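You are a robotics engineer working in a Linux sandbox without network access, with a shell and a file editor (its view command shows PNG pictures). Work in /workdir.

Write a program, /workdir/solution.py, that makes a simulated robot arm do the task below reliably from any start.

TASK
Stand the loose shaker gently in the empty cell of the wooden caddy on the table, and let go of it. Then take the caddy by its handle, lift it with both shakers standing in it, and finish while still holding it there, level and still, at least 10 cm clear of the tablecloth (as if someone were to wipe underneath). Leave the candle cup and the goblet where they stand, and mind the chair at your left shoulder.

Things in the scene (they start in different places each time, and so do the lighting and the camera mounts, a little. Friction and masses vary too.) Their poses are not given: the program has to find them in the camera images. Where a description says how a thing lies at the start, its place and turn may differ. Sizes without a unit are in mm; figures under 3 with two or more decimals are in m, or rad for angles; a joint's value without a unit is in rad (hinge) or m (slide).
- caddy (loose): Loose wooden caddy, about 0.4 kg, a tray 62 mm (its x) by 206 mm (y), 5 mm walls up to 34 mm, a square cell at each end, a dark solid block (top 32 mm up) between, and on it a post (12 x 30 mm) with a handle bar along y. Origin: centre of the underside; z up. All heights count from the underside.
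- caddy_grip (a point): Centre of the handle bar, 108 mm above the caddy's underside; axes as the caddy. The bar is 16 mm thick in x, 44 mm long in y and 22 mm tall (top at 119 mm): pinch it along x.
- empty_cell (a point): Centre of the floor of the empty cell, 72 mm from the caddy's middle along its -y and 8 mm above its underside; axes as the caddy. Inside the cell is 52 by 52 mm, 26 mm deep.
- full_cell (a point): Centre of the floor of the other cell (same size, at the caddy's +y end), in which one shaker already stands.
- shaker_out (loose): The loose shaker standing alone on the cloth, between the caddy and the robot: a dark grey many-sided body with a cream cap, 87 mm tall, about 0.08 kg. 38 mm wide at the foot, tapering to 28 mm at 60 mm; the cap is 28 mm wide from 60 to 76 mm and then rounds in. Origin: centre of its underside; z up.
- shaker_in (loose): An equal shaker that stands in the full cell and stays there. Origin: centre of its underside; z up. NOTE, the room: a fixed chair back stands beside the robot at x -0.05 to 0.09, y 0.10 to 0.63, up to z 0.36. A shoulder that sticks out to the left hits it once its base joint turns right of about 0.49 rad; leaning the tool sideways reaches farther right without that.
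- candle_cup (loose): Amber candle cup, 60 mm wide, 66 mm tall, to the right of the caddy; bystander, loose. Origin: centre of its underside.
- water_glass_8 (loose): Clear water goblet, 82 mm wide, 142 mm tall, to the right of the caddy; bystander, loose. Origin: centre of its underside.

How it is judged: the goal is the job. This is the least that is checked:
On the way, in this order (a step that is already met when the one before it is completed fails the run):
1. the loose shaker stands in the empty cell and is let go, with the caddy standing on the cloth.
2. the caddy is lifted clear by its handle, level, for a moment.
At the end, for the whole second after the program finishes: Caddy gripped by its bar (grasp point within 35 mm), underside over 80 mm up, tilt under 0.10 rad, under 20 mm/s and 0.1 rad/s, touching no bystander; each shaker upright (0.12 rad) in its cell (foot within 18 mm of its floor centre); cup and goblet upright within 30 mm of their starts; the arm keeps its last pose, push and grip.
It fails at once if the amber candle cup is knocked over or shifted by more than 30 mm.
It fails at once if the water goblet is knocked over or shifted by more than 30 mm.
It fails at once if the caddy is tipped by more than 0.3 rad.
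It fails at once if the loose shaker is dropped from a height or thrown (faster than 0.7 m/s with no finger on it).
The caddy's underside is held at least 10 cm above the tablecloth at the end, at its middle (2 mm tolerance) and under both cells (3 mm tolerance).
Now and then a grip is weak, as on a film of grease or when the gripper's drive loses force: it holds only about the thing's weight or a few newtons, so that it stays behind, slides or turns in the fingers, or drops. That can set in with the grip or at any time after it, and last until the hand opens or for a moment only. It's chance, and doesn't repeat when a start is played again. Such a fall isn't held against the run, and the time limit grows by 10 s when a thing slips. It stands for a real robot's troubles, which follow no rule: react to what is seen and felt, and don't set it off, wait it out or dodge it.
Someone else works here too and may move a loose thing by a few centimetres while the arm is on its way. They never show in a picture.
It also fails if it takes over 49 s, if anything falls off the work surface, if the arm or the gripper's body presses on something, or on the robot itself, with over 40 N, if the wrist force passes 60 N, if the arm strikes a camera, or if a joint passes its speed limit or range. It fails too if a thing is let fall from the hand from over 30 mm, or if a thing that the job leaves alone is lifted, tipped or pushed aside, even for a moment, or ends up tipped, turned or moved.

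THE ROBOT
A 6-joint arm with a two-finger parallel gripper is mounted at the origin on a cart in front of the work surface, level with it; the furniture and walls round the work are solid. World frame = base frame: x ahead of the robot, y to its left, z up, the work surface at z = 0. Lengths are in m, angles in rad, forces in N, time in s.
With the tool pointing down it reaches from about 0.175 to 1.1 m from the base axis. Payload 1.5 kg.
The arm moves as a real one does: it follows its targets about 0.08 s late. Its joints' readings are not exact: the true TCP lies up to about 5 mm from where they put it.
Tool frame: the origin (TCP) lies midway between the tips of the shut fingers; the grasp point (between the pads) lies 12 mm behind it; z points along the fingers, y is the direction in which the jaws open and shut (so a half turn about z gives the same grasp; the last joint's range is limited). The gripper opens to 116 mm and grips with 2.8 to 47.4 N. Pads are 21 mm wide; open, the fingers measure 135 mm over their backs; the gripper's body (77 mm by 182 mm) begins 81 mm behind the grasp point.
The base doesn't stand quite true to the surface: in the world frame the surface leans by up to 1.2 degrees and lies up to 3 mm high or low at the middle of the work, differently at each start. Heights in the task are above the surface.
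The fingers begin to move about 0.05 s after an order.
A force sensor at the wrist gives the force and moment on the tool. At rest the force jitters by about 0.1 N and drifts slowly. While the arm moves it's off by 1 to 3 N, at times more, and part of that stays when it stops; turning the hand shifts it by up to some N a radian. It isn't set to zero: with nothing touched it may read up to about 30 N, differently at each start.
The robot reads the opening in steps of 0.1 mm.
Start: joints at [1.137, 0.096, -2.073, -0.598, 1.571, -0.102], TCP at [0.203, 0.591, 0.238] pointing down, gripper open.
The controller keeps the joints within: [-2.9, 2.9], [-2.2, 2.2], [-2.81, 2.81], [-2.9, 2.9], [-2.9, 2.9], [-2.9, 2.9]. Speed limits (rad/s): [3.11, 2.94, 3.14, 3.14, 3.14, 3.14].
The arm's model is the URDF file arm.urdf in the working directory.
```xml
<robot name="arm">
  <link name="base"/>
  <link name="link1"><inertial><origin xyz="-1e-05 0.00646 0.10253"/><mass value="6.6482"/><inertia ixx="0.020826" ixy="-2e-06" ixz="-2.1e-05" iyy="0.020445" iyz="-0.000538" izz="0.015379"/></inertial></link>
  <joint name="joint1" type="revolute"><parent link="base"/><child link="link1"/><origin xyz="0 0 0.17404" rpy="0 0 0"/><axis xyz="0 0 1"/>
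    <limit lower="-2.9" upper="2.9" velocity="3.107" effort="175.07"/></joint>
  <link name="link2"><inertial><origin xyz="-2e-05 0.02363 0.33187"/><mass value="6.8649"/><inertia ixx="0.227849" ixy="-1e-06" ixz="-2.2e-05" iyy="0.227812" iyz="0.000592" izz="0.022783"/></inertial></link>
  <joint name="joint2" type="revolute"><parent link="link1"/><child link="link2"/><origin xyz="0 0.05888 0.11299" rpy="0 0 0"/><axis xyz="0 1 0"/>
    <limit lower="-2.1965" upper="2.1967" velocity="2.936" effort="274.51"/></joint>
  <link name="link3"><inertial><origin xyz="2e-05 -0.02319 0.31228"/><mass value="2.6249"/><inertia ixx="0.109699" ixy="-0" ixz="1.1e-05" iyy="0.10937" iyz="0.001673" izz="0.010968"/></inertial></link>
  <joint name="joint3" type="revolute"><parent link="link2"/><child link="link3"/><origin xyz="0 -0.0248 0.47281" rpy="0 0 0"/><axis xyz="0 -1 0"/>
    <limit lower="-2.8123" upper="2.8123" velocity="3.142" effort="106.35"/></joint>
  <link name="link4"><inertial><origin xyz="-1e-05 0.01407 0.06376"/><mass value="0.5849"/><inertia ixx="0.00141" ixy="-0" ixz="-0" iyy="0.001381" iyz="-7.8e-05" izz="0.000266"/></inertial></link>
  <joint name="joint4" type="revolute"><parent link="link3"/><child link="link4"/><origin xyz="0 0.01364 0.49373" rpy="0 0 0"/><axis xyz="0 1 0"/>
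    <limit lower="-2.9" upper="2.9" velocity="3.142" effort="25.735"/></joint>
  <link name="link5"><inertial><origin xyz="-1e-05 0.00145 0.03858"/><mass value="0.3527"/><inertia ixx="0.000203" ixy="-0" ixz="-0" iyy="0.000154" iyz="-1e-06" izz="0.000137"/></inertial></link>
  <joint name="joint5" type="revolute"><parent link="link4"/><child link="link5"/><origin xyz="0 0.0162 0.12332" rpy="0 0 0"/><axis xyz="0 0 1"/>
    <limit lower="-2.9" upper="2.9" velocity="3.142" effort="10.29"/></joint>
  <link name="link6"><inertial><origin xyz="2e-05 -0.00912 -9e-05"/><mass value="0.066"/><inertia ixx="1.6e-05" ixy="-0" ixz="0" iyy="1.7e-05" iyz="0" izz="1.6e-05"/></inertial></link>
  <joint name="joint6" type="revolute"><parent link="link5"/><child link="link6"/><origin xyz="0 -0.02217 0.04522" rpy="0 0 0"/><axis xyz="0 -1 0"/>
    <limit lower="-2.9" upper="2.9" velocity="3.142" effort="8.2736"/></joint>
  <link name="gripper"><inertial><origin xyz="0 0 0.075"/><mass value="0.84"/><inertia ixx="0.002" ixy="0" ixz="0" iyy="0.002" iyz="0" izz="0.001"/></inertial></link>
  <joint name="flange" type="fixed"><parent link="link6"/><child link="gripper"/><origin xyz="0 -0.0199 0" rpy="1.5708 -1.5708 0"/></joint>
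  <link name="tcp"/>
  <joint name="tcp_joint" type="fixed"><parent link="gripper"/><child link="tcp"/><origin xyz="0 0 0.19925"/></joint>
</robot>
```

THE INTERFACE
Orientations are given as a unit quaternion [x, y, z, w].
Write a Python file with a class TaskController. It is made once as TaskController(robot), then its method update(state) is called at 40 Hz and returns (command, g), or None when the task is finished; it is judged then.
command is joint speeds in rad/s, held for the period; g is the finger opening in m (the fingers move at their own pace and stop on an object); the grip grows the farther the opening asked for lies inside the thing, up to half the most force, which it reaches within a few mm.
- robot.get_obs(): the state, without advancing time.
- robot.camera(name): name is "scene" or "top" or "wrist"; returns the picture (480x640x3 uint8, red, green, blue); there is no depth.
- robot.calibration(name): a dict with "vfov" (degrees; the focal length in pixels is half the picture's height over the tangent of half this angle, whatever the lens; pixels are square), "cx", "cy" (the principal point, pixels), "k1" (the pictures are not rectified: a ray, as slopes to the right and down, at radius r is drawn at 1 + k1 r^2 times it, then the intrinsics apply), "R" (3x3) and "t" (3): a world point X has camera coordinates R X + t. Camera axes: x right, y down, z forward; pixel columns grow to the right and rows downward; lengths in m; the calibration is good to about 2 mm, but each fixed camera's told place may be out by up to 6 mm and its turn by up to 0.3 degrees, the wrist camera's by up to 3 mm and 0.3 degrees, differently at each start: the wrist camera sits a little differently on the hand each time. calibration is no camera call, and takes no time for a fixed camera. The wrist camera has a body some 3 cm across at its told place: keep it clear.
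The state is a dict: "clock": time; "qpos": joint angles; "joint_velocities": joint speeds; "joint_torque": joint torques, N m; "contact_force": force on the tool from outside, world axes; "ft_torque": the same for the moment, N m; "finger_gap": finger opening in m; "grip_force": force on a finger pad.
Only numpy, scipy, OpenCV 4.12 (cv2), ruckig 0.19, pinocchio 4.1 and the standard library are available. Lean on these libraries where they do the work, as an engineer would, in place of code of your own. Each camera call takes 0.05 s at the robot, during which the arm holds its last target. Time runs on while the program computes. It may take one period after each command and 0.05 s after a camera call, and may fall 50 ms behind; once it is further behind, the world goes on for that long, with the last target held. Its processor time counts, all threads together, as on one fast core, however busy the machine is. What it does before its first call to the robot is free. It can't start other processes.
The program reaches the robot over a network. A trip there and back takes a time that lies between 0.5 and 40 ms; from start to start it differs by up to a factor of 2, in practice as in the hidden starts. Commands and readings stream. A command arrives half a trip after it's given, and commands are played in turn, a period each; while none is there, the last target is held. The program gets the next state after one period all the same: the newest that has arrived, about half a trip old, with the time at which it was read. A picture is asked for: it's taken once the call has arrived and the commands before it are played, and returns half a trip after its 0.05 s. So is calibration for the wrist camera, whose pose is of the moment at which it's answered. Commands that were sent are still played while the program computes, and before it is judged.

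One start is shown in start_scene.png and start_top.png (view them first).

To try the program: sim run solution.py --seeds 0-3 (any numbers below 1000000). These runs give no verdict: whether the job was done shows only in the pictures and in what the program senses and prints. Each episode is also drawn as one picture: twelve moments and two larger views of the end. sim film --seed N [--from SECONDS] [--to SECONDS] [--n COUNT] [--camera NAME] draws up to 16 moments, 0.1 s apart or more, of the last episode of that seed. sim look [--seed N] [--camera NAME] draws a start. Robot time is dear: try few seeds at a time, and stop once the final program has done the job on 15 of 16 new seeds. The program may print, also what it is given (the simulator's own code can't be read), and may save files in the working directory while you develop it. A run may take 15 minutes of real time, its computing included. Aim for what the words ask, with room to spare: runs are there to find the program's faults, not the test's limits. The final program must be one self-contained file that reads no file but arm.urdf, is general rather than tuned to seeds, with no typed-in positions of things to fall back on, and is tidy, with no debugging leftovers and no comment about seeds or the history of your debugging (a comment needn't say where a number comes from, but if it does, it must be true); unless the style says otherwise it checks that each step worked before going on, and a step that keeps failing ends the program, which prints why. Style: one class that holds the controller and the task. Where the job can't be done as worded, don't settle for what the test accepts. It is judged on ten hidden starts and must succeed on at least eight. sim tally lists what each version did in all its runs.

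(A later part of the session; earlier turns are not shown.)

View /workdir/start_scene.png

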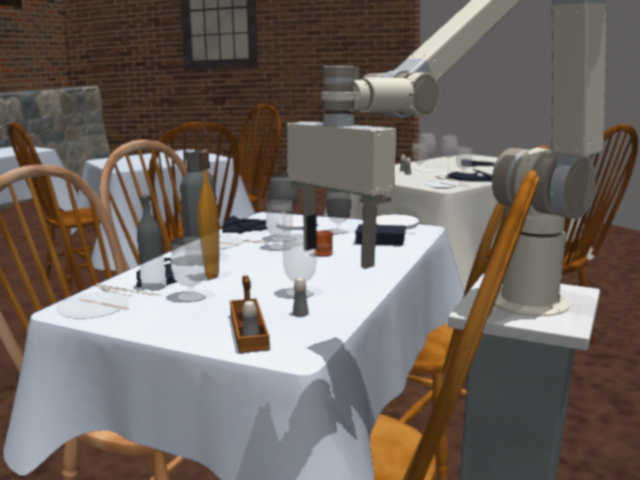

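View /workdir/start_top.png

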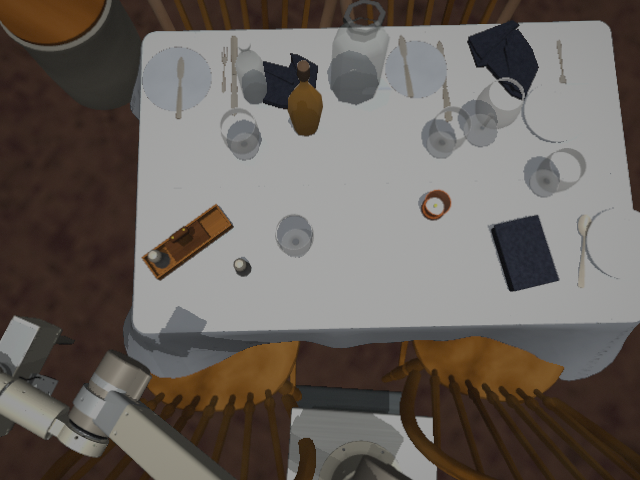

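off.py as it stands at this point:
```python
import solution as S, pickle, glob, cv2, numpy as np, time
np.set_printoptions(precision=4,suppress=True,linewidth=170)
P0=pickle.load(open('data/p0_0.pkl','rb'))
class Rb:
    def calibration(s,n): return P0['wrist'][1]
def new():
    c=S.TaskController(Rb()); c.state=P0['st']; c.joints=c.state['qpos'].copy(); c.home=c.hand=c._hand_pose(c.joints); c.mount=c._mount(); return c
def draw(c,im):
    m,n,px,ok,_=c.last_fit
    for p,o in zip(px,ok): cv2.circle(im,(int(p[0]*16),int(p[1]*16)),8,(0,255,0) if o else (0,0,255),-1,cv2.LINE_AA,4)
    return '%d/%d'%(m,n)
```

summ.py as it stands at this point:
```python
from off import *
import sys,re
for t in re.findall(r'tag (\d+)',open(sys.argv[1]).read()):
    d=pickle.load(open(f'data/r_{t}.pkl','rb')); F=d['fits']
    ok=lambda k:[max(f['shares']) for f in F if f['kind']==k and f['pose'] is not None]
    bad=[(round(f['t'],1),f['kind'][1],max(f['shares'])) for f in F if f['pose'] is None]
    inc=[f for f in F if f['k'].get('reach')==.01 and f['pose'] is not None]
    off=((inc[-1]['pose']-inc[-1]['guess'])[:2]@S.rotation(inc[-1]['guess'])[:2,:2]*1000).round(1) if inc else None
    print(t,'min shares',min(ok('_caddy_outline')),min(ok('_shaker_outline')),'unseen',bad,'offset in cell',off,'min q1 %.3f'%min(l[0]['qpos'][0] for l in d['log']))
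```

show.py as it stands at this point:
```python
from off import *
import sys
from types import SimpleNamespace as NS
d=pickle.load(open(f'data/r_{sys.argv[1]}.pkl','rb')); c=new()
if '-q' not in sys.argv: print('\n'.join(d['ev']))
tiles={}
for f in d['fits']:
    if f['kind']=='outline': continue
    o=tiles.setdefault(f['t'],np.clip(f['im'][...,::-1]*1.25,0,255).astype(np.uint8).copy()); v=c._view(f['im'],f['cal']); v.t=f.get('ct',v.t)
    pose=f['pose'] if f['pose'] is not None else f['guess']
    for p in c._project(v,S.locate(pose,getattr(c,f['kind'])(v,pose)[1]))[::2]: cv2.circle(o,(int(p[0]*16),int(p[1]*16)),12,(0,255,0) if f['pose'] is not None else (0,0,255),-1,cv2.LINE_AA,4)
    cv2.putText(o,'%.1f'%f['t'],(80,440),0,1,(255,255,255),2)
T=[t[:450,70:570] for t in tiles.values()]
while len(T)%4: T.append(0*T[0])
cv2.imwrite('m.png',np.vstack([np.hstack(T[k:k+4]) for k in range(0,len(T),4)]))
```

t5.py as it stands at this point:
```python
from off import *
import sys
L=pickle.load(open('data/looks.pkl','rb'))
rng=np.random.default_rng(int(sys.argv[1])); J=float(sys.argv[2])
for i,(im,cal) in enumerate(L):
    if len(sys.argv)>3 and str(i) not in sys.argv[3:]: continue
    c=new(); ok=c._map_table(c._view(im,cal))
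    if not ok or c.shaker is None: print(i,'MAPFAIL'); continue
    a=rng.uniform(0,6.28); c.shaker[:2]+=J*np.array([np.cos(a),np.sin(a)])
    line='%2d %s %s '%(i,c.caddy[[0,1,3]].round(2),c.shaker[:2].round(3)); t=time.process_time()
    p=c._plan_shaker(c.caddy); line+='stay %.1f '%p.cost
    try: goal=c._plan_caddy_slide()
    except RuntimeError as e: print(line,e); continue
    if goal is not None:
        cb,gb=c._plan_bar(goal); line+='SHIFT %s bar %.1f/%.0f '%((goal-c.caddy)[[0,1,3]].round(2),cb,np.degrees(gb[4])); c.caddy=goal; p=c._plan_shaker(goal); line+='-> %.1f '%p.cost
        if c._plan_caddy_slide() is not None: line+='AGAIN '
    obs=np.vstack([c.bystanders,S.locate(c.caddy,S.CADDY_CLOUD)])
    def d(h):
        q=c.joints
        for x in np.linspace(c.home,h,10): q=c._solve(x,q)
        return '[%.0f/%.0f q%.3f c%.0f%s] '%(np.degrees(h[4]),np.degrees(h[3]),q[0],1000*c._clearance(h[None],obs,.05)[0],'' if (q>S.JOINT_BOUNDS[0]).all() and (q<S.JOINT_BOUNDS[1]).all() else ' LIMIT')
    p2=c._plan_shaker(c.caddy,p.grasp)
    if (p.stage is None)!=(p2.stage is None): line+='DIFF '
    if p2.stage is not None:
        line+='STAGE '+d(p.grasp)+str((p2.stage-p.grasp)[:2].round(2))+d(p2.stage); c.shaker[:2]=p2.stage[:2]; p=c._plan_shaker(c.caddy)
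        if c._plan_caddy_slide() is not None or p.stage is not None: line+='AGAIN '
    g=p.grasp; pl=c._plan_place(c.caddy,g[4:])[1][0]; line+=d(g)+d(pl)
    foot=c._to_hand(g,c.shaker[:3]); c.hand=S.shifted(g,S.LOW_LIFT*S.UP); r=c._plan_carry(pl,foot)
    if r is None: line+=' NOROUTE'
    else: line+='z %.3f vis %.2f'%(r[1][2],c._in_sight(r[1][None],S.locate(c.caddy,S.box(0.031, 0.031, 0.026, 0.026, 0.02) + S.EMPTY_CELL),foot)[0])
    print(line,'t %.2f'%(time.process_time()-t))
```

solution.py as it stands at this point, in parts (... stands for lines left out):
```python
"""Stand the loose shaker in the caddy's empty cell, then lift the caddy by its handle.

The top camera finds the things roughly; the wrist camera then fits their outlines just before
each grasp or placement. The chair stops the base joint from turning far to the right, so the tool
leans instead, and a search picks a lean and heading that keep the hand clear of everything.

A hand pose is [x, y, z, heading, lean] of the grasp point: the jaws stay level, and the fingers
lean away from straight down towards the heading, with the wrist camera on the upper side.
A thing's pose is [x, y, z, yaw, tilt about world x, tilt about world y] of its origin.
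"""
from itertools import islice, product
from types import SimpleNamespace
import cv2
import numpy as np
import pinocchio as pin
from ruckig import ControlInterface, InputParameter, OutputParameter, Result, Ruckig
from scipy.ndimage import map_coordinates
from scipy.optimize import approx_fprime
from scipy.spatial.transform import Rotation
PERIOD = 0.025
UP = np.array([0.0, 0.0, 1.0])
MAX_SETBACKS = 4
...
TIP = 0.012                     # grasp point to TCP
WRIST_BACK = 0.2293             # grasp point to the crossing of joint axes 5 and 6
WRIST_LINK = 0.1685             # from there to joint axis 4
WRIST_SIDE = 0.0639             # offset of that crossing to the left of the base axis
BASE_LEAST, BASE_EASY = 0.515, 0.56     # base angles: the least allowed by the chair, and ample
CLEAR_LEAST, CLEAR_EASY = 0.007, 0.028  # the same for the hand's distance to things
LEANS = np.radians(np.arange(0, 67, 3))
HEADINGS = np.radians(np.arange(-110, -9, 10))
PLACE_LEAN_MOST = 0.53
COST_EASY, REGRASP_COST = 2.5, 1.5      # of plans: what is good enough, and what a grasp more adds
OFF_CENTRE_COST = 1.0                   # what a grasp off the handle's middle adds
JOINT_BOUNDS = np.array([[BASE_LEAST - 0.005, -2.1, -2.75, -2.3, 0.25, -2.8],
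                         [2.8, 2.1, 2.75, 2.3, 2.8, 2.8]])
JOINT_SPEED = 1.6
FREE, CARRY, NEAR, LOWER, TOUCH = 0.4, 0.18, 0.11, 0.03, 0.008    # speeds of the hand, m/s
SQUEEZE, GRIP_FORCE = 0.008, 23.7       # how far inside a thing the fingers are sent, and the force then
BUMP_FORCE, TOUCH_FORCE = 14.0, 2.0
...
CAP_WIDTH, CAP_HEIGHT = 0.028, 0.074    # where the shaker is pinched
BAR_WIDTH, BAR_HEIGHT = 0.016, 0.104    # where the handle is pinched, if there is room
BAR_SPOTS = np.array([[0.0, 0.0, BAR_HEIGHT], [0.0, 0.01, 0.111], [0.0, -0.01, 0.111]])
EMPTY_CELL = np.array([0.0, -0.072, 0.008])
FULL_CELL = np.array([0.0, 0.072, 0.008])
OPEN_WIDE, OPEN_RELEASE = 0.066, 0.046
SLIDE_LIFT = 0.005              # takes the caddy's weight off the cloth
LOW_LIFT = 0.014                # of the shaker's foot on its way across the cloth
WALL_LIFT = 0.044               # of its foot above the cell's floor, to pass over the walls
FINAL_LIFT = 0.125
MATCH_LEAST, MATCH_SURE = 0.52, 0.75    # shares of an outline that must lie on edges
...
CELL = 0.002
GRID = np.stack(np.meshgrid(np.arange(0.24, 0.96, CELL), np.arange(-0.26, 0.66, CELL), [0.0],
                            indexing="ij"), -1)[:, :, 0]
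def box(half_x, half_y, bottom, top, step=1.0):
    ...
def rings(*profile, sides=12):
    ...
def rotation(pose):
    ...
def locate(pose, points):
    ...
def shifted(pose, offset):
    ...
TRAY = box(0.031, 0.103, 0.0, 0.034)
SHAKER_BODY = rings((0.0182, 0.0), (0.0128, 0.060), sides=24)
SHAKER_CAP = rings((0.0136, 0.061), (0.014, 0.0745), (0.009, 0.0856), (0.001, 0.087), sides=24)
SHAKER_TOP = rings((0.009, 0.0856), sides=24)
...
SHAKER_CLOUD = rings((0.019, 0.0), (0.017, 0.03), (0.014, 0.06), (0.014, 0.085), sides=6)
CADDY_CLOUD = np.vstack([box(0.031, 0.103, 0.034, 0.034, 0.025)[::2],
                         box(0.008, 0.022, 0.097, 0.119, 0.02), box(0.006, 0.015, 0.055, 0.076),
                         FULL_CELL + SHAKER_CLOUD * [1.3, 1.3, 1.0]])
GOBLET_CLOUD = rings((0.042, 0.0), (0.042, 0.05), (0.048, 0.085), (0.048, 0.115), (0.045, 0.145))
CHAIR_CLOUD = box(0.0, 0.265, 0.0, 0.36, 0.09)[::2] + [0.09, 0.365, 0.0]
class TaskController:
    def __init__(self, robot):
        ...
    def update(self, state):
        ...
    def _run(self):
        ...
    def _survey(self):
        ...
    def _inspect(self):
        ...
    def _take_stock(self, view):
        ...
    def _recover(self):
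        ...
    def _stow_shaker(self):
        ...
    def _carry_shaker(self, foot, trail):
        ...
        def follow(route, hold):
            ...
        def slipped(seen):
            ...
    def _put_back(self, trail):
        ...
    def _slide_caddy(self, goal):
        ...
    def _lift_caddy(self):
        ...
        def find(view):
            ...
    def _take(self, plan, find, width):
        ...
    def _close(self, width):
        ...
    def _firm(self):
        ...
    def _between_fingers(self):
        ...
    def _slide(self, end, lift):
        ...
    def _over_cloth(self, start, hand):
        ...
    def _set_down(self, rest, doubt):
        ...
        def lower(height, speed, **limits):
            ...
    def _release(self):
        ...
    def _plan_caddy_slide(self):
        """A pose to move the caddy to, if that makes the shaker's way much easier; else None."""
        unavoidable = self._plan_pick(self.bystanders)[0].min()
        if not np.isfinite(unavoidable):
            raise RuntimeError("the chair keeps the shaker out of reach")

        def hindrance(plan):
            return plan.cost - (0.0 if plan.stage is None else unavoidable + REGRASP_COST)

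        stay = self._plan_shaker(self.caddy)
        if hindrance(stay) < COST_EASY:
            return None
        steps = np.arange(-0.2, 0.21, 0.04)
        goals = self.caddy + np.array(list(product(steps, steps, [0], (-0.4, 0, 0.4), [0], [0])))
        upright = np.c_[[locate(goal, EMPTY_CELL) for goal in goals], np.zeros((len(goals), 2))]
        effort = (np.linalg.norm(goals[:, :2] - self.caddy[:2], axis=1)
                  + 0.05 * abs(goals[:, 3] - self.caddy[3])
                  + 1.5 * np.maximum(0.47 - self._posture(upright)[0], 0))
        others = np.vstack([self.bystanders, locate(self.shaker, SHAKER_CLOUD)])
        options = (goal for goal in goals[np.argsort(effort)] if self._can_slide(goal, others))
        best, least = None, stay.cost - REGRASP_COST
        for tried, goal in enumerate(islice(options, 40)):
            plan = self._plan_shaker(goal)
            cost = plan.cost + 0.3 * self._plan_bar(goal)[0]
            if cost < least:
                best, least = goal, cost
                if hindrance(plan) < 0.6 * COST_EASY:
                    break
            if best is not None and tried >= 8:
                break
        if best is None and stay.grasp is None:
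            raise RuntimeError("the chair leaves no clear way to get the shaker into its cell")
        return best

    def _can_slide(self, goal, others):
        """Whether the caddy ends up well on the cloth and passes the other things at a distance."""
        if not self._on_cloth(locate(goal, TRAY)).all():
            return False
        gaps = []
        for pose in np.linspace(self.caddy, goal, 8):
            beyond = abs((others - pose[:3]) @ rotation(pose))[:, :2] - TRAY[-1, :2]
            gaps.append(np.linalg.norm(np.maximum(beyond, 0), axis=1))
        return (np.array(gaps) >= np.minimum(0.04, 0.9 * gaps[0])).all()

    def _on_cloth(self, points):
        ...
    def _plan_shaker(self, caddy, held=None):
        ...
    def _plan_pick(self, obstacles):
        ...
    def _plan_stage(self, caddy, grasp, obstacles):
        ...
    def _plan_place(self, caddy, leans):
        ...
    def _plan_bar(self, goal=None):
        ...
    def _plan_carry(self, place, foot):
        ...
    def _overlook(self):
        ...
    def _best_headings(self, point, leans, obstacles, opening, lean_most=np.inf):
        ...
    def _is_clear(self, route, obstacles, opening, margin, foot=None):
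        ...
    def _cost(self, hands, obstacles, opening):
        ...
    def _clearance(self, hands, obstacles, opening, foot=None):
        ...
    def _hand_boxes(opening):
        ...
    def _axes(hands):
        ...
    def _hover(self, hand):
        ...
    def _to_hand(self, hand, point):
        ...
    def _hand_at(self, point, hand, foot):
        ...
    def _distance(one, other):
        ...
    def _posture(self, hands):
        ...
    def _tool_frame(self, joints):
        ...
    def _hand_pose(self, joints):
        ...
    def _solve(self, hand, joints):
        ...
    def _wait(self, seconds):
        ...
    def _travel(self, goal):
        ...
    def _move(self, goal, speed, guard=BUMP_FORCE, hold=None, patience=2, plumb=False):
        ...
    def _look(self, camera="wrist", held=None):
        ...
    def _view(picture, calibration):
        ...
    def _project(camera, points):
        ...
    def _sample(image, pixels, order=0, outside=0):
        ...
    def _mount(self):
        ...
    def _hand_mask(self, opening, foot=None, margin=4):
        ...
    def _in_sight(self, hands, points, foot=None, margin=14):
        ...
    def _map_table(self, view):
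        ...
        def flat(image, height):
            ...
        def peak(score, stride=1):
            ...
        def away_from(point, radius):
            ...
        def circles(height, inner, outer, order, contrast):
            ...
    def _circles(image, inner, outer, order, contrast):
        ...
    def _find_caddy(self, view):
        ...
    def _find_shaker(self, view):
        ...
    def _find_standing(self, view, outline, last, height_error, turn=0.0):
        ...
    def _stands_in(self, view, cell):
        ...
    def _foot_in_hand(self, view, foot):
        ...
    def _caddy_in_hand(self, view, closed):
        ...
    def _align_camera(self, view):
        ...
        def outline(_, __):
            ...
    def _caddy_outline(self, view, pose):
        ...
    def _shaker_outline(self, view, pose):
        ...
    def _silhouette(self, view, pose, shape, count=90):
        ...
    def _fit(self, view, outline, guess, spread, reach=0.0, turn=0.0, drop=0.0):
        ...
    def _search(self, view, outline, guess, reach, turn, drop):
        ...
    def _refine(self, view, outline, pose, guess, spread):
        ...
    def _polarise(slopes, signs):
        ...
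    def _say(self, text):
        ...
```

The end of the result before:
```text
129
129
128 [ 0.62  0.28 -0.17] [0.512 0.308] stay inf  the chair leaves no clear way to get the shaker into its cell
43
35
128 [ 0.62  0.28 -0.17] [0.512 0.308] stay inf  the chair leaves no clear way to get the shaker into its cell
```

```bash
cd /workdir && export OMP_NUM_THREADS=1 OPENBLAS_NUM_THREADS=1 && python3 - <<'EOF'
s=open('solution.py').read()
def rep(a,b):
    global s
    assert s.count(a)==1,(s.count(a),a)
    s=s.replace(a,b)
rep('''        options = (goal for goal in goals[np.argsort(effort)] if self._can_slide(goal, others))
        best, least = None, stay.cost - REGRASP_COST
        for tried, goal in enumerate(islice(options, 40)):
            plan = self._plan_shaker(goal)
            cost = plan.cost + 0.3 * self._plan_bar(goal)[0]
            if cost < least:
                best, least = goal, cost
                if hindrance(plan) < 0.6 * COST_EASY:
                    break
''','''        options = ((goal, self._slide_cost(goal, others)) for goal in goals[np.argsort(effort)])
        options = (option for option in options if np.isfinite(option[1]))
        best, least = None, stay.cost - REGRASP_COST
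        for tried, (goal, squeeze) in enumerate(islice(options, 50)):
            plan = self._plan_shaker(goal)
            cost = plan.cost + squeeze + 0.3 * self._plan_bar(goal)[0]
            if cost < least:
                best, least = goal, cost
                if hindrance(plan) + squeeze < 0.6 * COST_EASY:
                    break
''')
rep('''    def _can_slide(self, goal, others):
        """Whether the caddy ends up well on the cloth and passes the other things at a distance."""
        if not self._on_cloth(locate(goal, TRAY)).all():
            return False
''','''    def _slide_cost(self, goal, others):
        """Zero if the caddy passes the other things at an ample distance on its way to the goal;
        infinite at less than half of that, or if it does not end up well on the cloth."""
        if not self._on_cloth(locate(goal, TRAY)).all():
            return np.inf
''')
rep('''        return (np.array(gaps) >= np.minimum(0.04, 0.9 * gaps[0])).all()
''','''        room = np.min((np.array(gaps) + 1e-6) / (np.minimum(0.04, 0.9 * gaps[0]) + 1e-6))
        return 8 * max(1 - room, 0) if room > 0.5 else np.inf
''')
open('solution.py','w').write(s)
t=open('t5.py').read()
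t=t.replace("c.shaker[:2]+=J*np.array([np.cos(a),np.sin(a)])","(c.caddy if J<0 else c.shaker)[:2]+=J*np.array([np.cos(a),np.sin(a)])")
open('t5.py','w').write(t)
EOF
nproc; (python3 t5.py 0 0 > p0.txt 2>&1 & python3 t5.py 1 0.028 > p1.txt 2>&1 & python3 t5.py 2 0.028 > p2.txt 2>&1 & python3 t5.py 3 -0.028 > p3.txt 2>&1 & wait); for f in p0 p1 p2 p3; do echo $f $(grep -c . $f.txt) $(grep -c SHIFT $f.txt) $(grep -c STAGE $f.txt); grep -E "chair|MAPFAIL|NOROUTE|AGAIN|DIFF|LIMIT|Error" $f.txt;  tail -1 $f.txt; done; cat p?.txt | awk '{print $NF}' | sort -n | tail -5
```

```text
1
p0 129 44 35
128 [ 0.62  0.28 -0.17] [0.512 0.308] stay inf SHIFT [0.   0.12 0.  ] bar 5.1/48 -> 2.0 [27/-60 q0.608 c40] [27/-80 q0.542 c12] z 0.088 vis 1.00 t 0.43
p1 129 42 29
86 [0.49 0.41 0.79] [0.457 0.159] stay inf  the chair leaves no clear way to get the shaker into its cell
121 [0.63 0.28 0.23] [0.499 0.182] stay inf  the chair leaves no clear way to get the shaker into its cell
128 [ 0.62  0.28 -0.17] [0.506 0.335] stay inf SHIFT [0.   0.12 0.  ] bar 5.1/48 -> 2.0 [27/-60 q0.650 c47] [27/-80 q0.542 c12] z 0.088 vis 1.00 t 0.31
p2 129 44 30
128 [ 0.62  0.28 -0.17] [0.519 0.281] stay inf SHIFT [ 0.04  0.12 -0.4 ] bar 5.1/48 -> 1.1 [30/-60 q0.582 c44] [30/-30 q0.550 c15] z 0.088 vis 1.00 t 0.38
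p3 129 44 35
 5 [0.67 0.27 0.47] [0.474 0.254] stay inf  the chair leaves no clear way to get the shaker into its cell
128 [ 0.62  0.25 -0.17] [0.512 0.308] stay inf  the chair leaves no clear way to get the shaker into its cell
128 [ 0.62  0.25 -0.17] [0.512 0.308] stay inf  the chair leaves no clear way to get the shaker into its cell
1.44
1.79
1.85
2.22
2.42
```

```bash
cd /workdir && export OMP_NUM_THREADS=1 OPENBLAS_NUM_THREADS=1 && cat p?.txt | awk '$NF>1.0 && $NF<99' ; grep -E "^( 5|86|121) " p0.txt; cat > t7.py <<'EOF'
from off import *
from itertools import product
L=pickle.load(open('data/looks.pkl','rb'))
for i,sh,cd in ((86,(.457,.159),None),(121,(.499,.182),None),(5,None,(.67,.27))):
    c=new(); c._map_table(c._view(*L[i]))
    if sh: c.shaker[:2]=sh
    if cd: c.caddy[:2]=cd
    b=c.bystanders; print(i,c.caddy,c.shaker)
    print(' near',b[np.linalg.norm(b[:,:2]-c.shaker[:2],axis=1).argmin()])
    obs=np.vstack([b,S.locate(c.caddy,S.CADDY_CLOUD)])
    print(' pick free',c._plan_pick(b)[0].round(1)); k,g=c._plan_pick(obs); print(' pick',k.round(1), g[k.argmin()]); print(' place',c._plan_place(c.caddy,S.LEANS)[0].round(1)); print(' bar',c._plan_bar())
    print(' stage',c._plan_stage(c.caddy,g[k.argmin()],obs))
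    steps=np.arange(-.2,.21,.04); goals=c.caddy+np.array(list(product(steps,steps,[0],(-.4,0,.4),[0],[0])))
    others=np.vstack([b,S.locate(c.shaker,S.SHAKER_CLOUD)])
    R=[(g,c._slide_cost(g,others)) for g in goals]; R=[r for r in R if np.isfinite(r[1])]; print(len(R))
    R=[((g-c.caddy)[[0,1,3]].round(2),k,c._plan_shaker(g).cost,c._plan_bar(g)[0]) for g,k in R]
    for r in sorted(R,key=lambda r:r[2])[:6]: print('  ',r)
EOF
python3 t7.py
```

```text
 2 [0.6  0.29 0.23] [0.503 0.214] stay inf SHIFT [-0.08  0.08  0.4 ] bar 0.5/39 -> 3.3 STAGE [42/-70 q0.560 c28] [-0.1   0.02][42/-70 q0.699 c56] [24/-60 q0.588 c72] [24/-60 q0.549 c19] z 0.088 vis 0.84 t 1.44
12 [0.57 0.39 0.23] [0.529 0.257] stay 3.1 [30/-70 q0.535 c27] [30/-60 q0.571 c9] z 0.088 vis 0.96 t 1.26
83 [0.54 0.36 0.63] [0.455 0.213] stay 2.8 [30/-60 q0.540 c47] [30/-60 q0.554 c9] z 0.088 vis 0.76 t 2.22
12 [0.57 0.39 0.23] [0.516 0.244] stay 3.5 [30/-60 q0.530 c27] [30/-60 q0.571 c9] z 0.088 vis 0.96 t 1.85
87 [0.51 0.34 0.79] [0.435 0.203] stay 2.6 [30/-60 q0.543 c45] [30/-60 q0.560 c9] z 0.088 vis 0.76 t 2.42
12 [0.6  0.38 0.23] [0.542 0.232] stay inf SHIFT [-0.16  0.    0.  ] bar 0.1/18 -> 2.9 STAGE [42/-60 q0.557 c30] [0.06 0.12][42/-60 q0.656 c38] [21/-60 q0.555 c53] [21/-70 q0.621 c22] z 0.088 vis 1.00 t 1.35
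43 [0.51 0.35 1.03] [0.52  0.152] stay 7.5 SHIFT [0.   0.04 0.4 ] bar 0.0/12 -> 5.7 STAGE [66/-70 q0.548 c18] [-0.16  0.06][66/-53 q0.875 c16] [21/-60 q0.576 c38] [21/-10 q0.559 c23] z 0.216 vis 1.00 t 1.79
 5 [0.64 0.28 0.47] [0.474 0.254] stay inf SHIFT [-0.12  0.12  0.4 ] bar 0.7/45 -> 0.9 [24/-60 q0.546 c43] [24/-50 q0.599 c19] z 0.088 vis 0.96 t 0.19
86 [0.49 0.41 0.79] [0.444 0.184] stay 2.4 STAGE [39/-70 q0.555 c29] [-0.02  0.06][39/-70 q0.672 c46] [21/-60 q0.559 c65] [21/-50 q0.618 c22] z 0.088 vis 0.96 t 0.26
121 [0.63 0.28 0.23] [0.484 0.206] stay inf SHIFT [-0.12  0.08  0.4 ] bar 0.7/48 -> 3.3 STAGE [42/-80 q0.553 c25] [-0.08  0.02][42/-63 q0.696 c54] [24/-60 q0.573 c62] [24/-60 q0.548 c19] z 0.088 vis 0.84 t 0.77
86 [0.488  0.412  0.     0.7928 0.     0.    ] [0.457 0.159 0.    0.    0.    0.   ]
 near [0.454 0.142 0.085]
 pick free [inf inf inf inf inf inf inf inf inf inf inf inf inf inf inf 4.9 3.4 2.7 2.7 2.6 2.4 2.5 2.7]
 pick [inf inf inf inf inf inf inf inf inf inf inf inf inf inf inf 4.9 3.4 2.7 2.7 2.6 2.4 2.5 2.7] [ 0.457   0.159   0.074  -1.5708  1.0472]
 place [inf inf 1.5 0.3 0.  0.  0.  0.2 0.4 1.  1.9 inf inf inf inf inf inf inf inf inf inf inf inf]
 bar (np.float64(0.0), array([ 0.488,  0.412,  0.104, -0.778,  0.   ]))
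 stage (inf, None)
85
   (array([-0.16, -0.04, -0.4 ]), 0, np.float64(inf), np.float64(0.0))
   (array([-0.12, -0.12, -0.4 ]), np.float64(0.9799090673589843), np.float64(inf), np.float64(0.0028940254648230487))
   (array([-0.12, -0.08, -0.4 ]), 0, np.float64(inf), np.float64(0.0))
   (array([-0.12, -0.08,  0.  ]), 0, np.float64(inf), np.float64(0.0))
   (array([-0.12, -0.04, -0.4 ]), 0, np.float64(inf), np.float64(0.0))
   (array([-0.12, -0.04,  0.  ]), 0, np.float64(inf), np.float64(0.0))
121 [0.628  0.28   0.     0.2328 0.     0.    ] [0.499 0.182 0.    0.    0.    0.   ]
 near [0.486 0.17  0.085]
 pick free [inf inf inf inf inf inf inf inf inf inf inf inf inf inf inf inf inf 5.  4.  3.5 3.3 3.4 3.6]
 pick [inf inf inf inf inf inf inf inf inf inf inf inf inf inf inf inf inf 5.  4.  3.5 3.3 3.4 3.6] [ 0.499   0.182   0.074  -1.5708  1.0472]
 place [inf inf inf inf inf inf inf inf inf inf inf inf inf inf inf inf inf inf inf inf inf inf inf]
 bar (np.float64(0.7115928700712288), array([ 0.628 ,  0.28  ,  0.104 , -1.338 ,  0.8378]))
 stage (inf, None)
73
   (array([-0.2 ,  0.08,  0.4 ]), np.float64(1.6944993617213697), np.float64(inf), np.float64(0.7115928700712288))
   (array([-0.16,  0.08, -0.4 ]), np.float64(3.1719419927528447), np.float64(inf), np.float64(0.7115928700712288))
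   (array([-0.16,  0.08,  0.  ]), np.float64(2.1175106344196406), np.float64(inf), np.float64(0.7115928700712288))
   (array([-0.16,  0.08,  0.4 ]), 0, np.float64(inf), np.float64(0.7115928700712288))
   (array([-0.12,  0.04,  0.4 ]), 0, np.float64(inf), np.float64(0.7115928700712288))
   (array([-0.12,  0.08, -0.4 ]), np.float64(1.685040557958141), np.float64(inf), np.float64(0.7115928700712288))
5 [0.67   0.27   0.     0.4728 0.     0.    ] [0.474 0.254 0.    0.    0.    0.   ]
 near [0.602  0.0636 0.085 ]
 pick free [inf inf inf inf inf inf inf 2.  0.5 0.2 0.3 0.3 0.4 0.5 0.5 0.6 0.7 0.8 0.9 1.  1.1 1.2 1.3]
 pick [inf inf inf inf inf inf inf 2.  0.5 0.2 0.3 0.3 0.4 0.5 0.5 0.6 0.7 0.8 0.9 1.  1.1 1.2 1.3] [ 0.474   0.254   0.074  -1.0472  0.4712]
 place [inf inf inf inf inf inf inf inf inf inf inf inf inf inf inf inf inf inf inf inf inf inf inf]
 bar (np.float64(inf), None)
 stage (inf, None)
58
   (array([-0.2 ,  0.12,  0.4 ]), 0, np.float64(0.8898676723194773), np.float64(inf))
   (array([-0.16,  0.12,  0.4 ]), 0, np.float64(0.8898676723194773), np.float64(inf))
   (array([-0.16,  0.12,  0.  ]), 0, np.float64(0.8908523796713067), np.float64(inf))
   (array([-0.12,  0.12,  0.4 ]), 0, np.float64(0.9004236103300399), np.float64(inf))
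   (array([-0.12,  0.12, -0.4 ]), 0, np.float64(0.9439434026267064), np.float64(inf))
   (array([-0.12,  0.12,  0.  ]), 0, np.float64(0.9521165929071383), np.float64(inf))
```

```bash
cd /workdir && export OMP_NUM_THREADS=1 && sim run dbg.py --seeds 205,12 > o.txt; cat o.txt; python3 summ.py o.txt; python3 show.py 64258 | cut -c1-120 | head -24
```

```text
seed 205: ran (29.65 s, 0.99 s of it while the program computed)
  peaks (forces smoothed over 0.04 s; joint_speed as a share of its limit): {'wrist_N': 6.27, 'joint_speed': 0.49}; upsets: ['shaker_out was moved 21 mm at 1.8 s']
  printed:
      2.4 s  moving the caddy over, to get its cell into easy reach
     21.5 s  shaker let go in the empty cell
     28.4 s  caddy held 128 mm up, tilted by 0.004 rad
     28.4 s  done: holding the caddy with both shakers
    tag 64258
seed 12: ran (26.24 s, 0.87 s of it while the program computed)
  peaks (forces smoothed over 0.04 s; joint_speed as a share of its limit): {'wrist_N': 10.61, 'joint_speed': 0.43}
  printed:
      5.9 s  moving the shaker into easy reach, to take it again with less lean
     18.1 s  shaker let go in the empty cell
     24.9 s  caddy held 129 mm up, tilted by 0.001 rad
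     24.9 s  done: holding the caddy with both shakers
    tag 11052
seed 12 drawn, picture: /workdir/pics/film_47_12.png
seed 205 drawn, picture: /workdir/pics/film_47_205.png
2 run
64258 min shares 0.9 0.86 unseen [(2.4, 's', 0.23)] offset in cell [ 1.3 -0.6] min q1 0.537
11052 min shares 0.83 0.89 unseen [(2.2, 's', 0.24)] offset in cell [1.2 0.8] min q1 0.546
0.05 map True [ 0.616   0.276   0.     -0.1672  0.      0.    ] [0.512 0.308 0.    0.    0.    0.   ]
0.05 move 1.96s [ 0.504  0.367  0.22  -0.6    0.2  ] True
2.37 fit outline [1.0] d=[ 1.2 -1.  -1.1  0.   0.   0. ] tilt [0. 0.]
2.37 fit _caddy_outline [0.9] d=[-1.4  1.4 -2.8 33.  -0.5 -2.3] tilt [-0. -2.]
2.37 fit _shaker_outline [0.2, 0.23, 0.22, 0.21] d=None
2.37 fit _shaker_outline [0.92] d=[ -3.2 -18.2  -0.3   0.    0.4  -3.2] tilt [ 0. -5.]
2.37 SAY moving the caddy over, to get its cell into easy reach
2.37 move 1.53s [ 0.6185  0.3084  0.1594 -1.705   0.7854] True
4.24 fit _caddy_outline [1.0] d=[-1.3 -1.6  0.4 -3.8  0.3 -0.1] tilt [ 0. -5.]
4.24 move 0.81s [ 0.6142  0.2857  0.1088 -1.7088  0.8378] True
5.41 fit _caddy_outline [1.0] d=[ 0.6 -0.   0.5 -0.4  0.3 -0.2] tilt [ 0. -5.]
6.28 move 0.33s [ 0.6142  0.2857  0.1138 -1.7088  0.8378] True
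6.61 move 1.10s [ 0.6148  0.4073  0.1139 -1.7046  0.8378] True
7.86 move 0.93s [ 0.6148  0.4073  0.1009 -1.7046  0.8378] False
9.16 move 0.80s [ 0.6178  0.4294  0.1571 -1.7046  0.8378] True
10.31 fit _caddy_outline [1.0] d=[-0.9 -0.4  0.2 -0.3  0.4 -0.2] tilt [ 1. -5.]
10.31 move 0.77s [ 0.5753  0.4972  0.1571 -1.7046  0.8378] True
11.07 move 1.15s [ 0.4591  0.3693  0.1276 -1.0472  0.4712] True
12.22 move 0.70s [ 0.5016  0.3016  0.1276 -1.0472  0.4712] True
13.28 fit _shaker_outline [0.92] d=[ 0.2 -0.1 -0.5  0.   0.6 -2.6] tilt [ 2. -8.]
13.28 move 0.81s [ 0.5083  0.2895  0.0712 -1.0472  0.4712] True
14.44 fit _shaker_outline [0.89] d=[ 0.5 -0.1 -0.5  0.   2.1  0.1] tilt [ 3. -7.]
15.22 move 0.45s [ 0.5083  0.2895  0.0852 -1.0472  0.4712] True
16.02 fit _shaker_outline [0.86] d=[ 0.1  0.4 -1.   0.   5.5 -0.5] tilt [ 9. -8.]
```

```bash
cd /workdir && sim film --seed 205 --from 3.5 --to 11 --n 12 --camera top
```

```text
picture: /workdir/pics/part_3_205.png
```

View /workdir/pics/part_3_205.png

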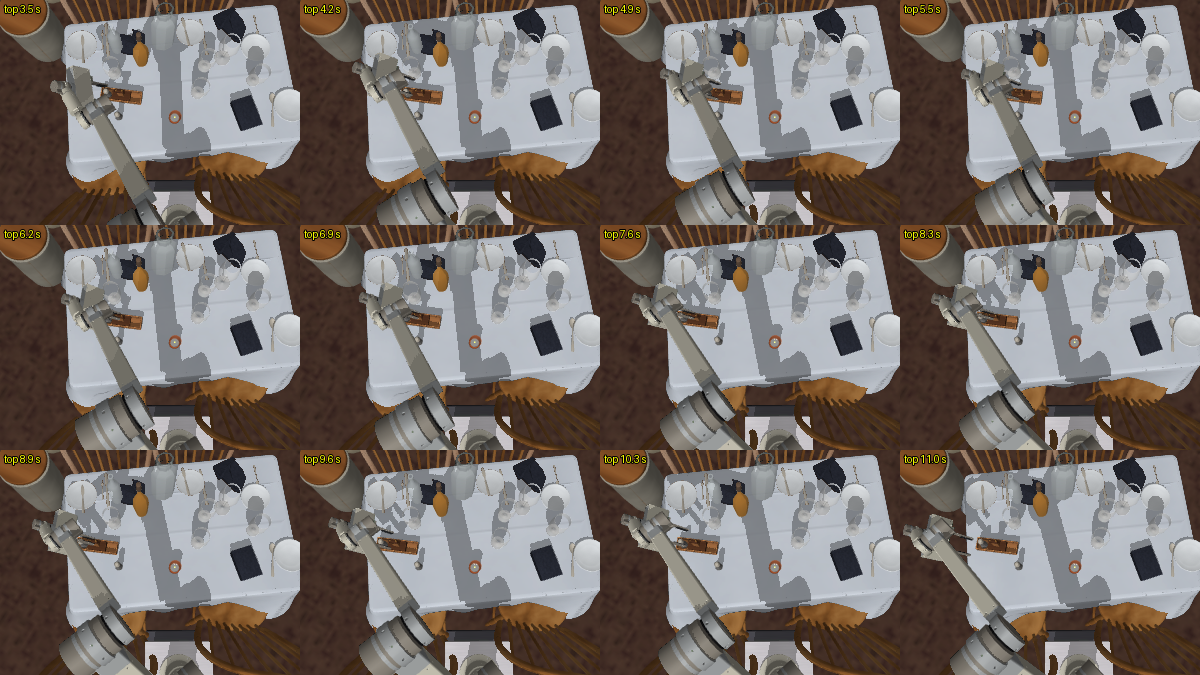

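```bash
cd /workdir && python3 - <<'EOF'
s=open('solution.py').read()
a='''leans instead, and a search picks a lean and heading that keep the hand clear of everything.
'''
assert s.count(a)==1
s=s.replace(a,'''leans instead, and a search picks a lean and heading that keep the hand clear of everything. Where
the cell or the shaker would need too much lean, the caddy or the shaker is first moved over, just
above the cloth.
''')
open('solution.py','w').write(s)
EOF
awk 'length>110{print FNR": "length}' solution.py; grep -n -i -E "seed|debug|dbg|todo" solution.py; md5sum solution.py; sim run solution.py --seeds 500-503 | tee g1.txt
```

```text
14abe950524f34cde07522cf85729f7b  solution.py
seed 500: ran (31.24 s, 0.98 s of it while the program computed)
  peaks (forces smoothed over 0.04 s; joint_speed as a share of its limit): {'wrist_N': 8.08, 'joint_speed': 0.46}; upsets: ['shaker_out was moved 22 mm at 3.2 s']
  printed:
      2.3 s  moving the caddy over, to get its cell into easy reach
     23.0 s  shaker let go in the empty cell
     29.9 s  caddy held 128 mm up, tilted by 0.004 rad
     29.9 s  done: holding the caddy with both shakers
seed 501: ran (24.75 s, 1.11 s of it while the program computed)
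  peaks (forces smoothed over 0.04 s; joint_speed as a share of its limit): {'wrist_N': 7.93, 'joint_speed': 0.51}
  printed:
      8.2 s  shaker: grip failed on lifting
     16.6 s  shaker let go in the empty cell
     23.4 s  caddy held 128 mm up, tilted by 0.002 rad
     23.4 s  done: holding the caddy with both shakers
seed 502: ran (30.96 s, 1.15 s of it while the program computed)
  peaks (forces smoothed over 0.04 s; joint_speed as a share of its limit): {'wrist_N': 7.52, 'joint_speed': 0.41}; upsets: ['shaker_out was moved 20 mm at 1.5 s']
  printed:
      5.8 s  moving the shaker into easy reach, to take it again with less lean
     14.1 s  shaker: sliding in the fingers
     22.8 s  shaker let go in the empty cell
     29.7 s  caddy held 129 mm up, tilted by 0.001 rad
     29.7 s  done: holding the caddy with both shakers
seed 503: ran (26.47 s, 0.99 s of it while the program computed)
  peaks (forces smoothed over 0.04 s; joint_speed as a share of its limit): {'wrist_N': 8.81, 'joint_speed': 0.5}
  printed:
      6.0 s  moving the shaker into easy reach, to take it again with less lean
     18.2 s  shaker let go in the empty cell
     25.2 s  caddy held 128 mm up, tilted by 0.006 rad
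     25.2 s  done: holding the caddy with both shakers
seed 500 drawn, picture: /workdir/pics/film_51_500.png
seed 501 drawn, picture: /workdir/pics/film_51_501.png
seed 502 drawn, picture: /workdir/pics/film_51_502.png
seed 503 drawn, picture: /workdir/pics/film_51_503.png
4 run
```

```bash
cd /workdir && sim run solution.py --seeds 504-507 | tee g2.txt
```

```text
seed 504: ran (28.99 s, 1.07 s of it while the program computed)
  peaks (forces smoothed over 0.04 s; joint_speed as a share of its limit): {'wrist_N': 6.69, 'joint_speed': 0.5}
  printed:
      2.2 s  moving the caddy over, to get its cell into easy reach
     20.8 s  shaker let go in the empty cell
     27.7 s  caddy held 128 mm up, tilted by 0.004 rad
     27.7 s  done: holding the caddy with both shakers
seed 505: ran (21.07 s, 0.81 s of it while the program computed)
  peaks (forces smoothed over 0.04 s; joint_speed as a share of its limit): {'wrist_N': 7.27, 'joint_speed': 0.49}
  printed:
     12.9 s  shaker let go in the empty cell
     19.8 s  caddy held 127 mm up, tilted by 0.003 rad
     19.8 s  done: holding the caddy with both shakers
seed 506: ran (34.29 s, 1.23 s of it while the program computed)
  peaks (forces smoothed over 0.04 s; joint_speed as a share of its limit): {'wrist_N': 15.16, 'joint_speed': 0.49}; upsets: ['shaker_out was moved 34 mm at 2.1 s']
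  printed:
      2.3 s  moving the caddy over, to get its cell into easy reach
     14.3 s  moving the shaker into easy reach, to take it again with less lean
     26.1 s  shaker let go in the empty cell
     33.0 s  caddy held 128 mm up, tilted by 0.006 rad
     33.0 s  done: holding the caddy with both shakers
seed 507: ran (20.19 s, 0.84 s of it while the program computed)
  peaks (forces smoothed over 0.04 s; joint_speed as a share of its limit): {'wrist_N': 8.68, 'joint_speed': 0.42}
  printed:
     12.0 s  shaker let go in the empty cell
     18.9 s  caddy held 128 mm up, tilted by 0.002 rad
     18.9 s  done: holding the caddy with both shakers
seed 504 drawn, picture: /workdir/pics/film_55_504.png
seed 505 drawn, picture: /workdir/pics/film_55_505.png
seed 506 drawn, picture: /workdir/pics/film_55_506.png
seed 507 drawn, picture: /workdir/pics/film_55_507.png
4 run
```

```bash
cd /workdir && sim run solution.py --seeds 508-511 | tee g3.txt
```

```text
seed 508: ran (21.13 s, 0.88 s of it while the program computed)
  peaks (forces smoothed over 0.04 s; joint_speed as a share of its limit): {'wrist_N': 7.08, 'joint_speed': 0.45}; upsets: ['shaker_out was moved 34 mm at 2.8 s']
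  printed:
     13.0 s  shaker let go in the empty cell
     19.8 s  caddy held 128 mm up, tilted by 0.004 rad
     19.8 s  done: holding the caddy with both shakers
seed 509: ran (21.22 s, 0.86 s of it while the program computed)
  peaks (forces smoothed over 0.04 s; joint_speed as a share of its limit): {'wrist_N': 8.09, 'joint_speed': 0.5}
  printed:
     13.0 s  shaker let go in the empty cell
     19.9 s  caddy held 128 mm up, tilted by 0.001 rad
     19.9 s  done: holding the caddy with both shakers
seed 510: ran (20.24 s, 0.9 s of it while the program computed)
  peaks (forces smoothed over 0.04 s; joint_speed as a share of its limit): {'wrist_N': 6.37, 'joint_speed': 0.4}
  printed:
     12.1 s  shaker let go in the empty cell
     18.9 s  caddy held 128 mm up, tilted by 0.006 rad
     18.9 s  done: holding the caddy with both shakers
seed 511: ran (27.26 s, 0.86 s of it while the program computed)
  peaks (forces smoothed over 0.04 s; joint_speed as a share of its limit): {'wrist_N': 6.96, 'joint_speed': 0.48}
  printed:
      5.8 s  moving the shaker into easy reach, to take it again with less lean
     19.0 s  shaker let go in the empty cell
     26.0 s  caddy held 128 mm up, tilted by 0.005 rad
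     26.0 s  done: holding the caddy with both shakers
seed 508 drawn, picture: /workdir/pics/film_59_508.png
seed 509 drawn, picture: /workdir/pics/film_59_509.png
seed 510 drawn, picture: /workdir/pics/film_59_510.png
seed 511 drawn, picture: /workdir/pics/film_59_511.png
4 run
```

```bash
cd /workdir && sim run solution.py --seeds 512-515 | tee g4.txt; sim tally; python3 - <<'EOF'
import cv2,glob,numpy as np
T=[];W=[]
for s in range(500,516):
    im=cv2.imread(sorted(glob.glob(f'/workdir/pics/film_*_{s}.png'))[-1])
    w=cv2.resize(im[675:,150:450],(200,300)); sc=cv2.resize(im[450:650,975:1125],(225,300))
    t=np.hstack([w,sc]); cv2.putText(t,str(s),(5,20),0,.7,(0,0,255),2); T.append(t)
cv2.imwrite('/workdir/m.png',np.vstack([np.hstack(T[i:i+4]) for i in range(0,16,4)]))
EOF
```

```text
seed 512: ran (20.72 s, 0.87 s of it while the program computed)
  peaks (forces smoothed over 0.04 s; joint_speed as a share of its limit): {'wrist_N': 7.46, 'joint_speed': 0.48}
  printed:
     12.5 s  shaker let go in the empty cell
     19.4 s  caddy held 129 mm up, tilted by 0.006 rad
     19.4 s  done: holding the caddy with both shakers
seed 513: ran (33.98 s, 1.14 s of it while the program computed)
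  peaks (forces smoothed over 0.04 s; joint_speed as a share of its limit): {'wrist_N': 7.06, 'joint_speed': 0.51}; upsets: ['shaker_out was moved 31 mm at 3.2 s']
  printed:
      2.5 s  moving the caddy over, to get its cell into easy reach
     25.8 s  shaker let go in the empty cell
     32.7 s  caddy held 127 mm up, tilted by 0.003 rad
     32.7 s  done: holding the caddy with both shakers
seed 514: ran (24.36 s, 0.88 s of it while the program computed)
  peaks (forces smoothed over 0.04 s; joint_speed as a share of its limit): {'wrist_N': 7.67, 'joint_speed': 0.52}
  printed:
      6.1 s  poor grip: 28.0 mm, 3.3 N
     14.4 s  shaker let go in the empty cell
     18.5 s  poor grip: 15.9 mm, 14.7 N
     23.1 s  caddy held 127 mm up, tilted by 0.010 rad
     23.1 s  done: holding the caddy with both shakers
seed 515: ran (29.12 s, 0.95 s of it while the program computed)
  peaks (forces smoothed over 0.04 s; joint_speed as a share of its limit): {'wrist_N': 6.13, 'joint_speed': 0.37}
  printed:
      2.4 s  moving the caddy over, to get its cell into easy reach
     20.9 s  shaker let go in the empty cell
     27.8 s  caddy held 127 mm up, tilted by 0.005 rad
     27.8 s  done: holding the caddy with both shakers
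seed 512 drawn, picture: /workdir/pics/film_63_512.png
seed 513 drawn, picture: /workdir/pics/film_63_513.png
seed 514 drawn, picture: /workdir/pics/film_63_514.png
seed 515 drawn, picture: /workdir/pics/film_63_515.png
4 run
version 1, probe0.py: 3 runs, on seeds 0-2; peak wrist force 0 N, highest fall 0 mm, largest shift of a thing to be left alone 0 mm
version 2, probe1.py: 4 runs, on seeds 10,20,23,43; peak wrist force 1 N, highest fall 0 mm, largest shift of a thing to be left alone 0 mm
version 3, probe2.py: 1 runs, on seeds 4; peak wrist force 0 N, highest fall 0 mm, largest shift of a thing to be left alone 0 mm
version 4, probe2.py: 1 runs, on seeds 4; peak wrist force 1 N, highest fall 0 mm, largest shift of a thing to be left alone 0 mm
version 5, dbg.py: 6 runs, on seeds 0-2,31,36,43; peak wrist force 20 N, highest fall 0 mm, largest shift of a thing to be left alone 0 mm
version 6, dbg.py: 19 runs, on seeds 12,31,35,43-44,100-107,110-113,205; peak wrist force 12 N, highest fall 2 mm, largest shift of a thing to be left alone 0 mm
version 7, inj.py: 4 runs, on seeds 100,110,112; peak wrist force 41 N, highest fall 9 mm, largest shift of a thing to be left alone 0 mm
version 8, inj.py: 1 runs, on seeds 100; peak wrist force 8 N, highest fall 3 mm, largest shift of a thing to be left alone 0 mm
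version 9, solution.py: 8 runs, on seeds 200-207; peak wrist force 11 N, highest fall 0 mm, largest shift of a thing to be left alone 0 mm
version 10, solution.py as it stands: 16 runs, on seeds 500-515; peak wrist force 15 N, highest fall 0 mm, largest shift of a thing to be left alone 0 mm
```

View /workdir/m.png

```bash
cd /workdir && md5sum solution.py; cat g?.txt | grep -c "moving the caddy"; cat g?.txt | grep -c "moving the shaker"; cat g?.txt | grep -c upsets; grep -n "open(\|^import\|^from" solution.py
```

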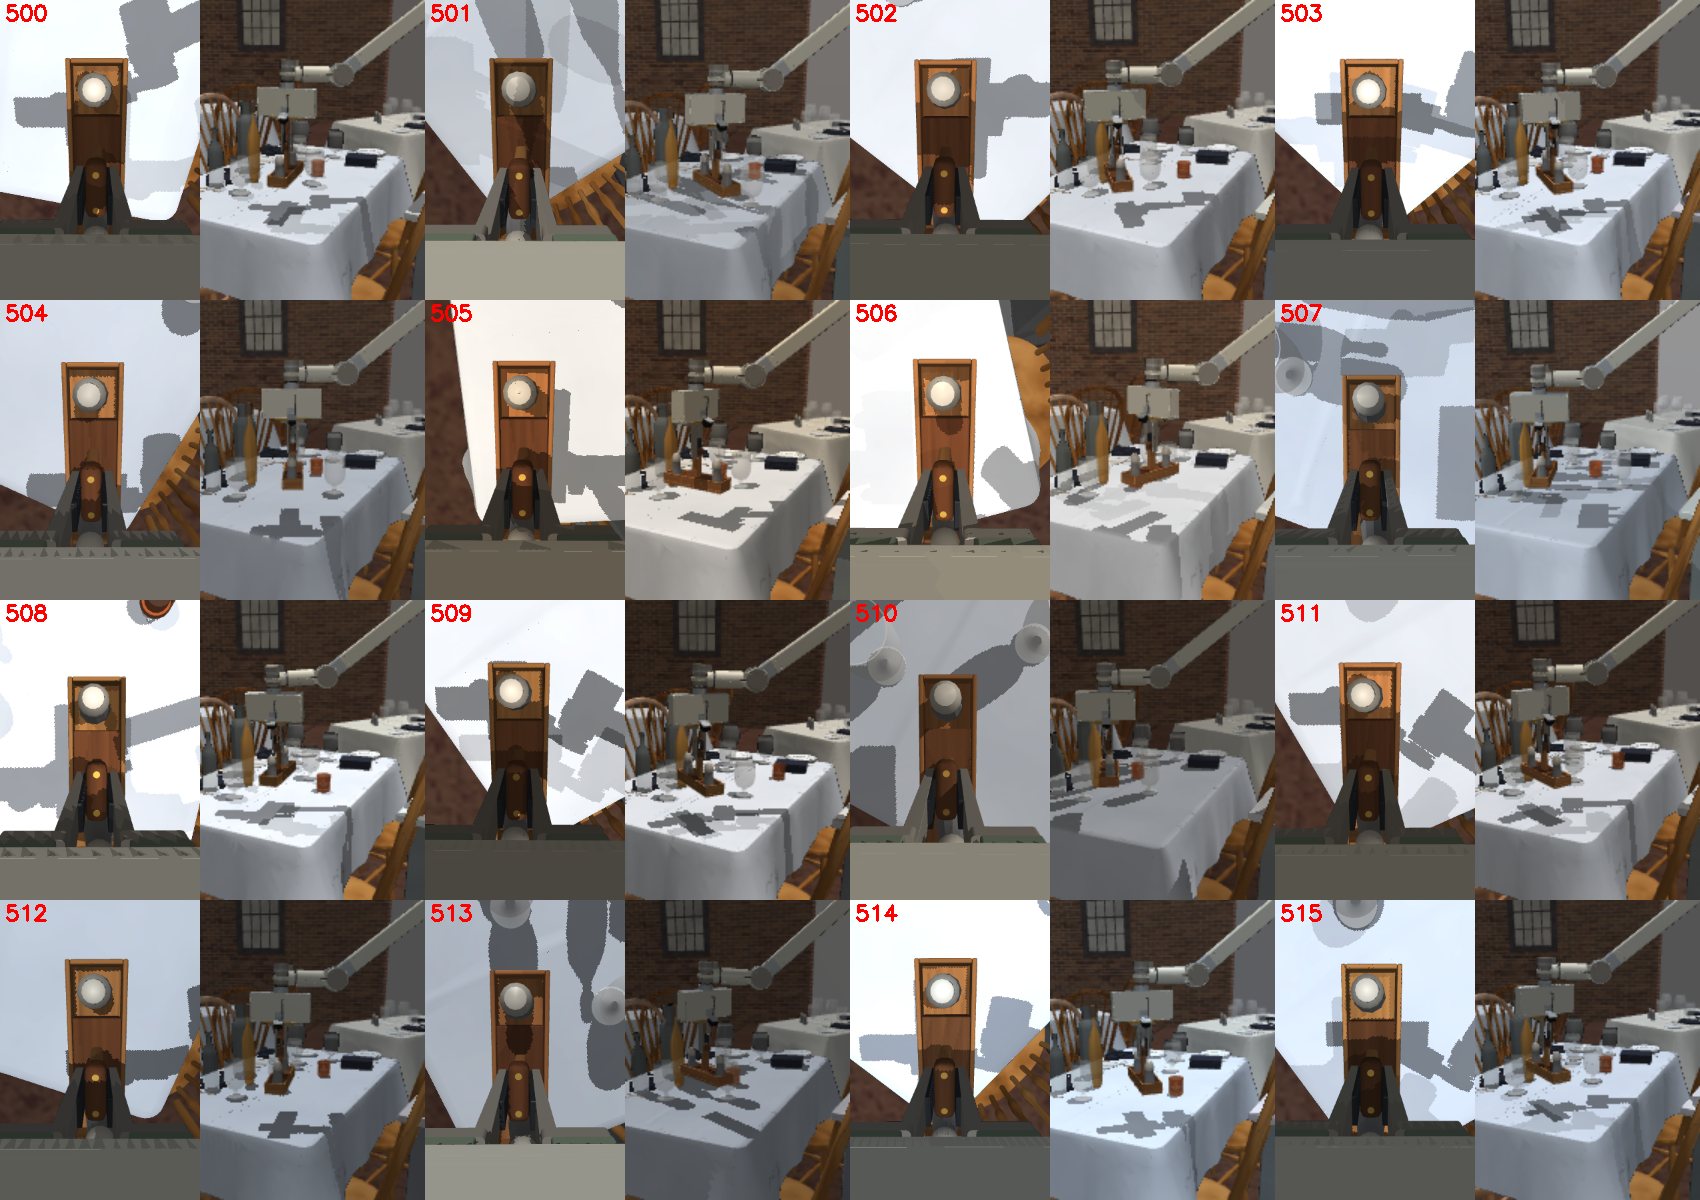

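```text
14abe950524f34cde07522cf85729f7b  solution.py
5
4
5
13:from itertools import islice, product
14:from types import SimpleNamespace
16:import cv2
17:import numpy as np
18:import pinocchio as pin
19:from ruckig import ControlInterface, InputParameter, OutputParameter, Result, Ruckig
20:from scipy.ndimage import map_coordinates
21:from scipy.optimize import approx_fprime
22:from scipy.spatial.transform import Rotation
```

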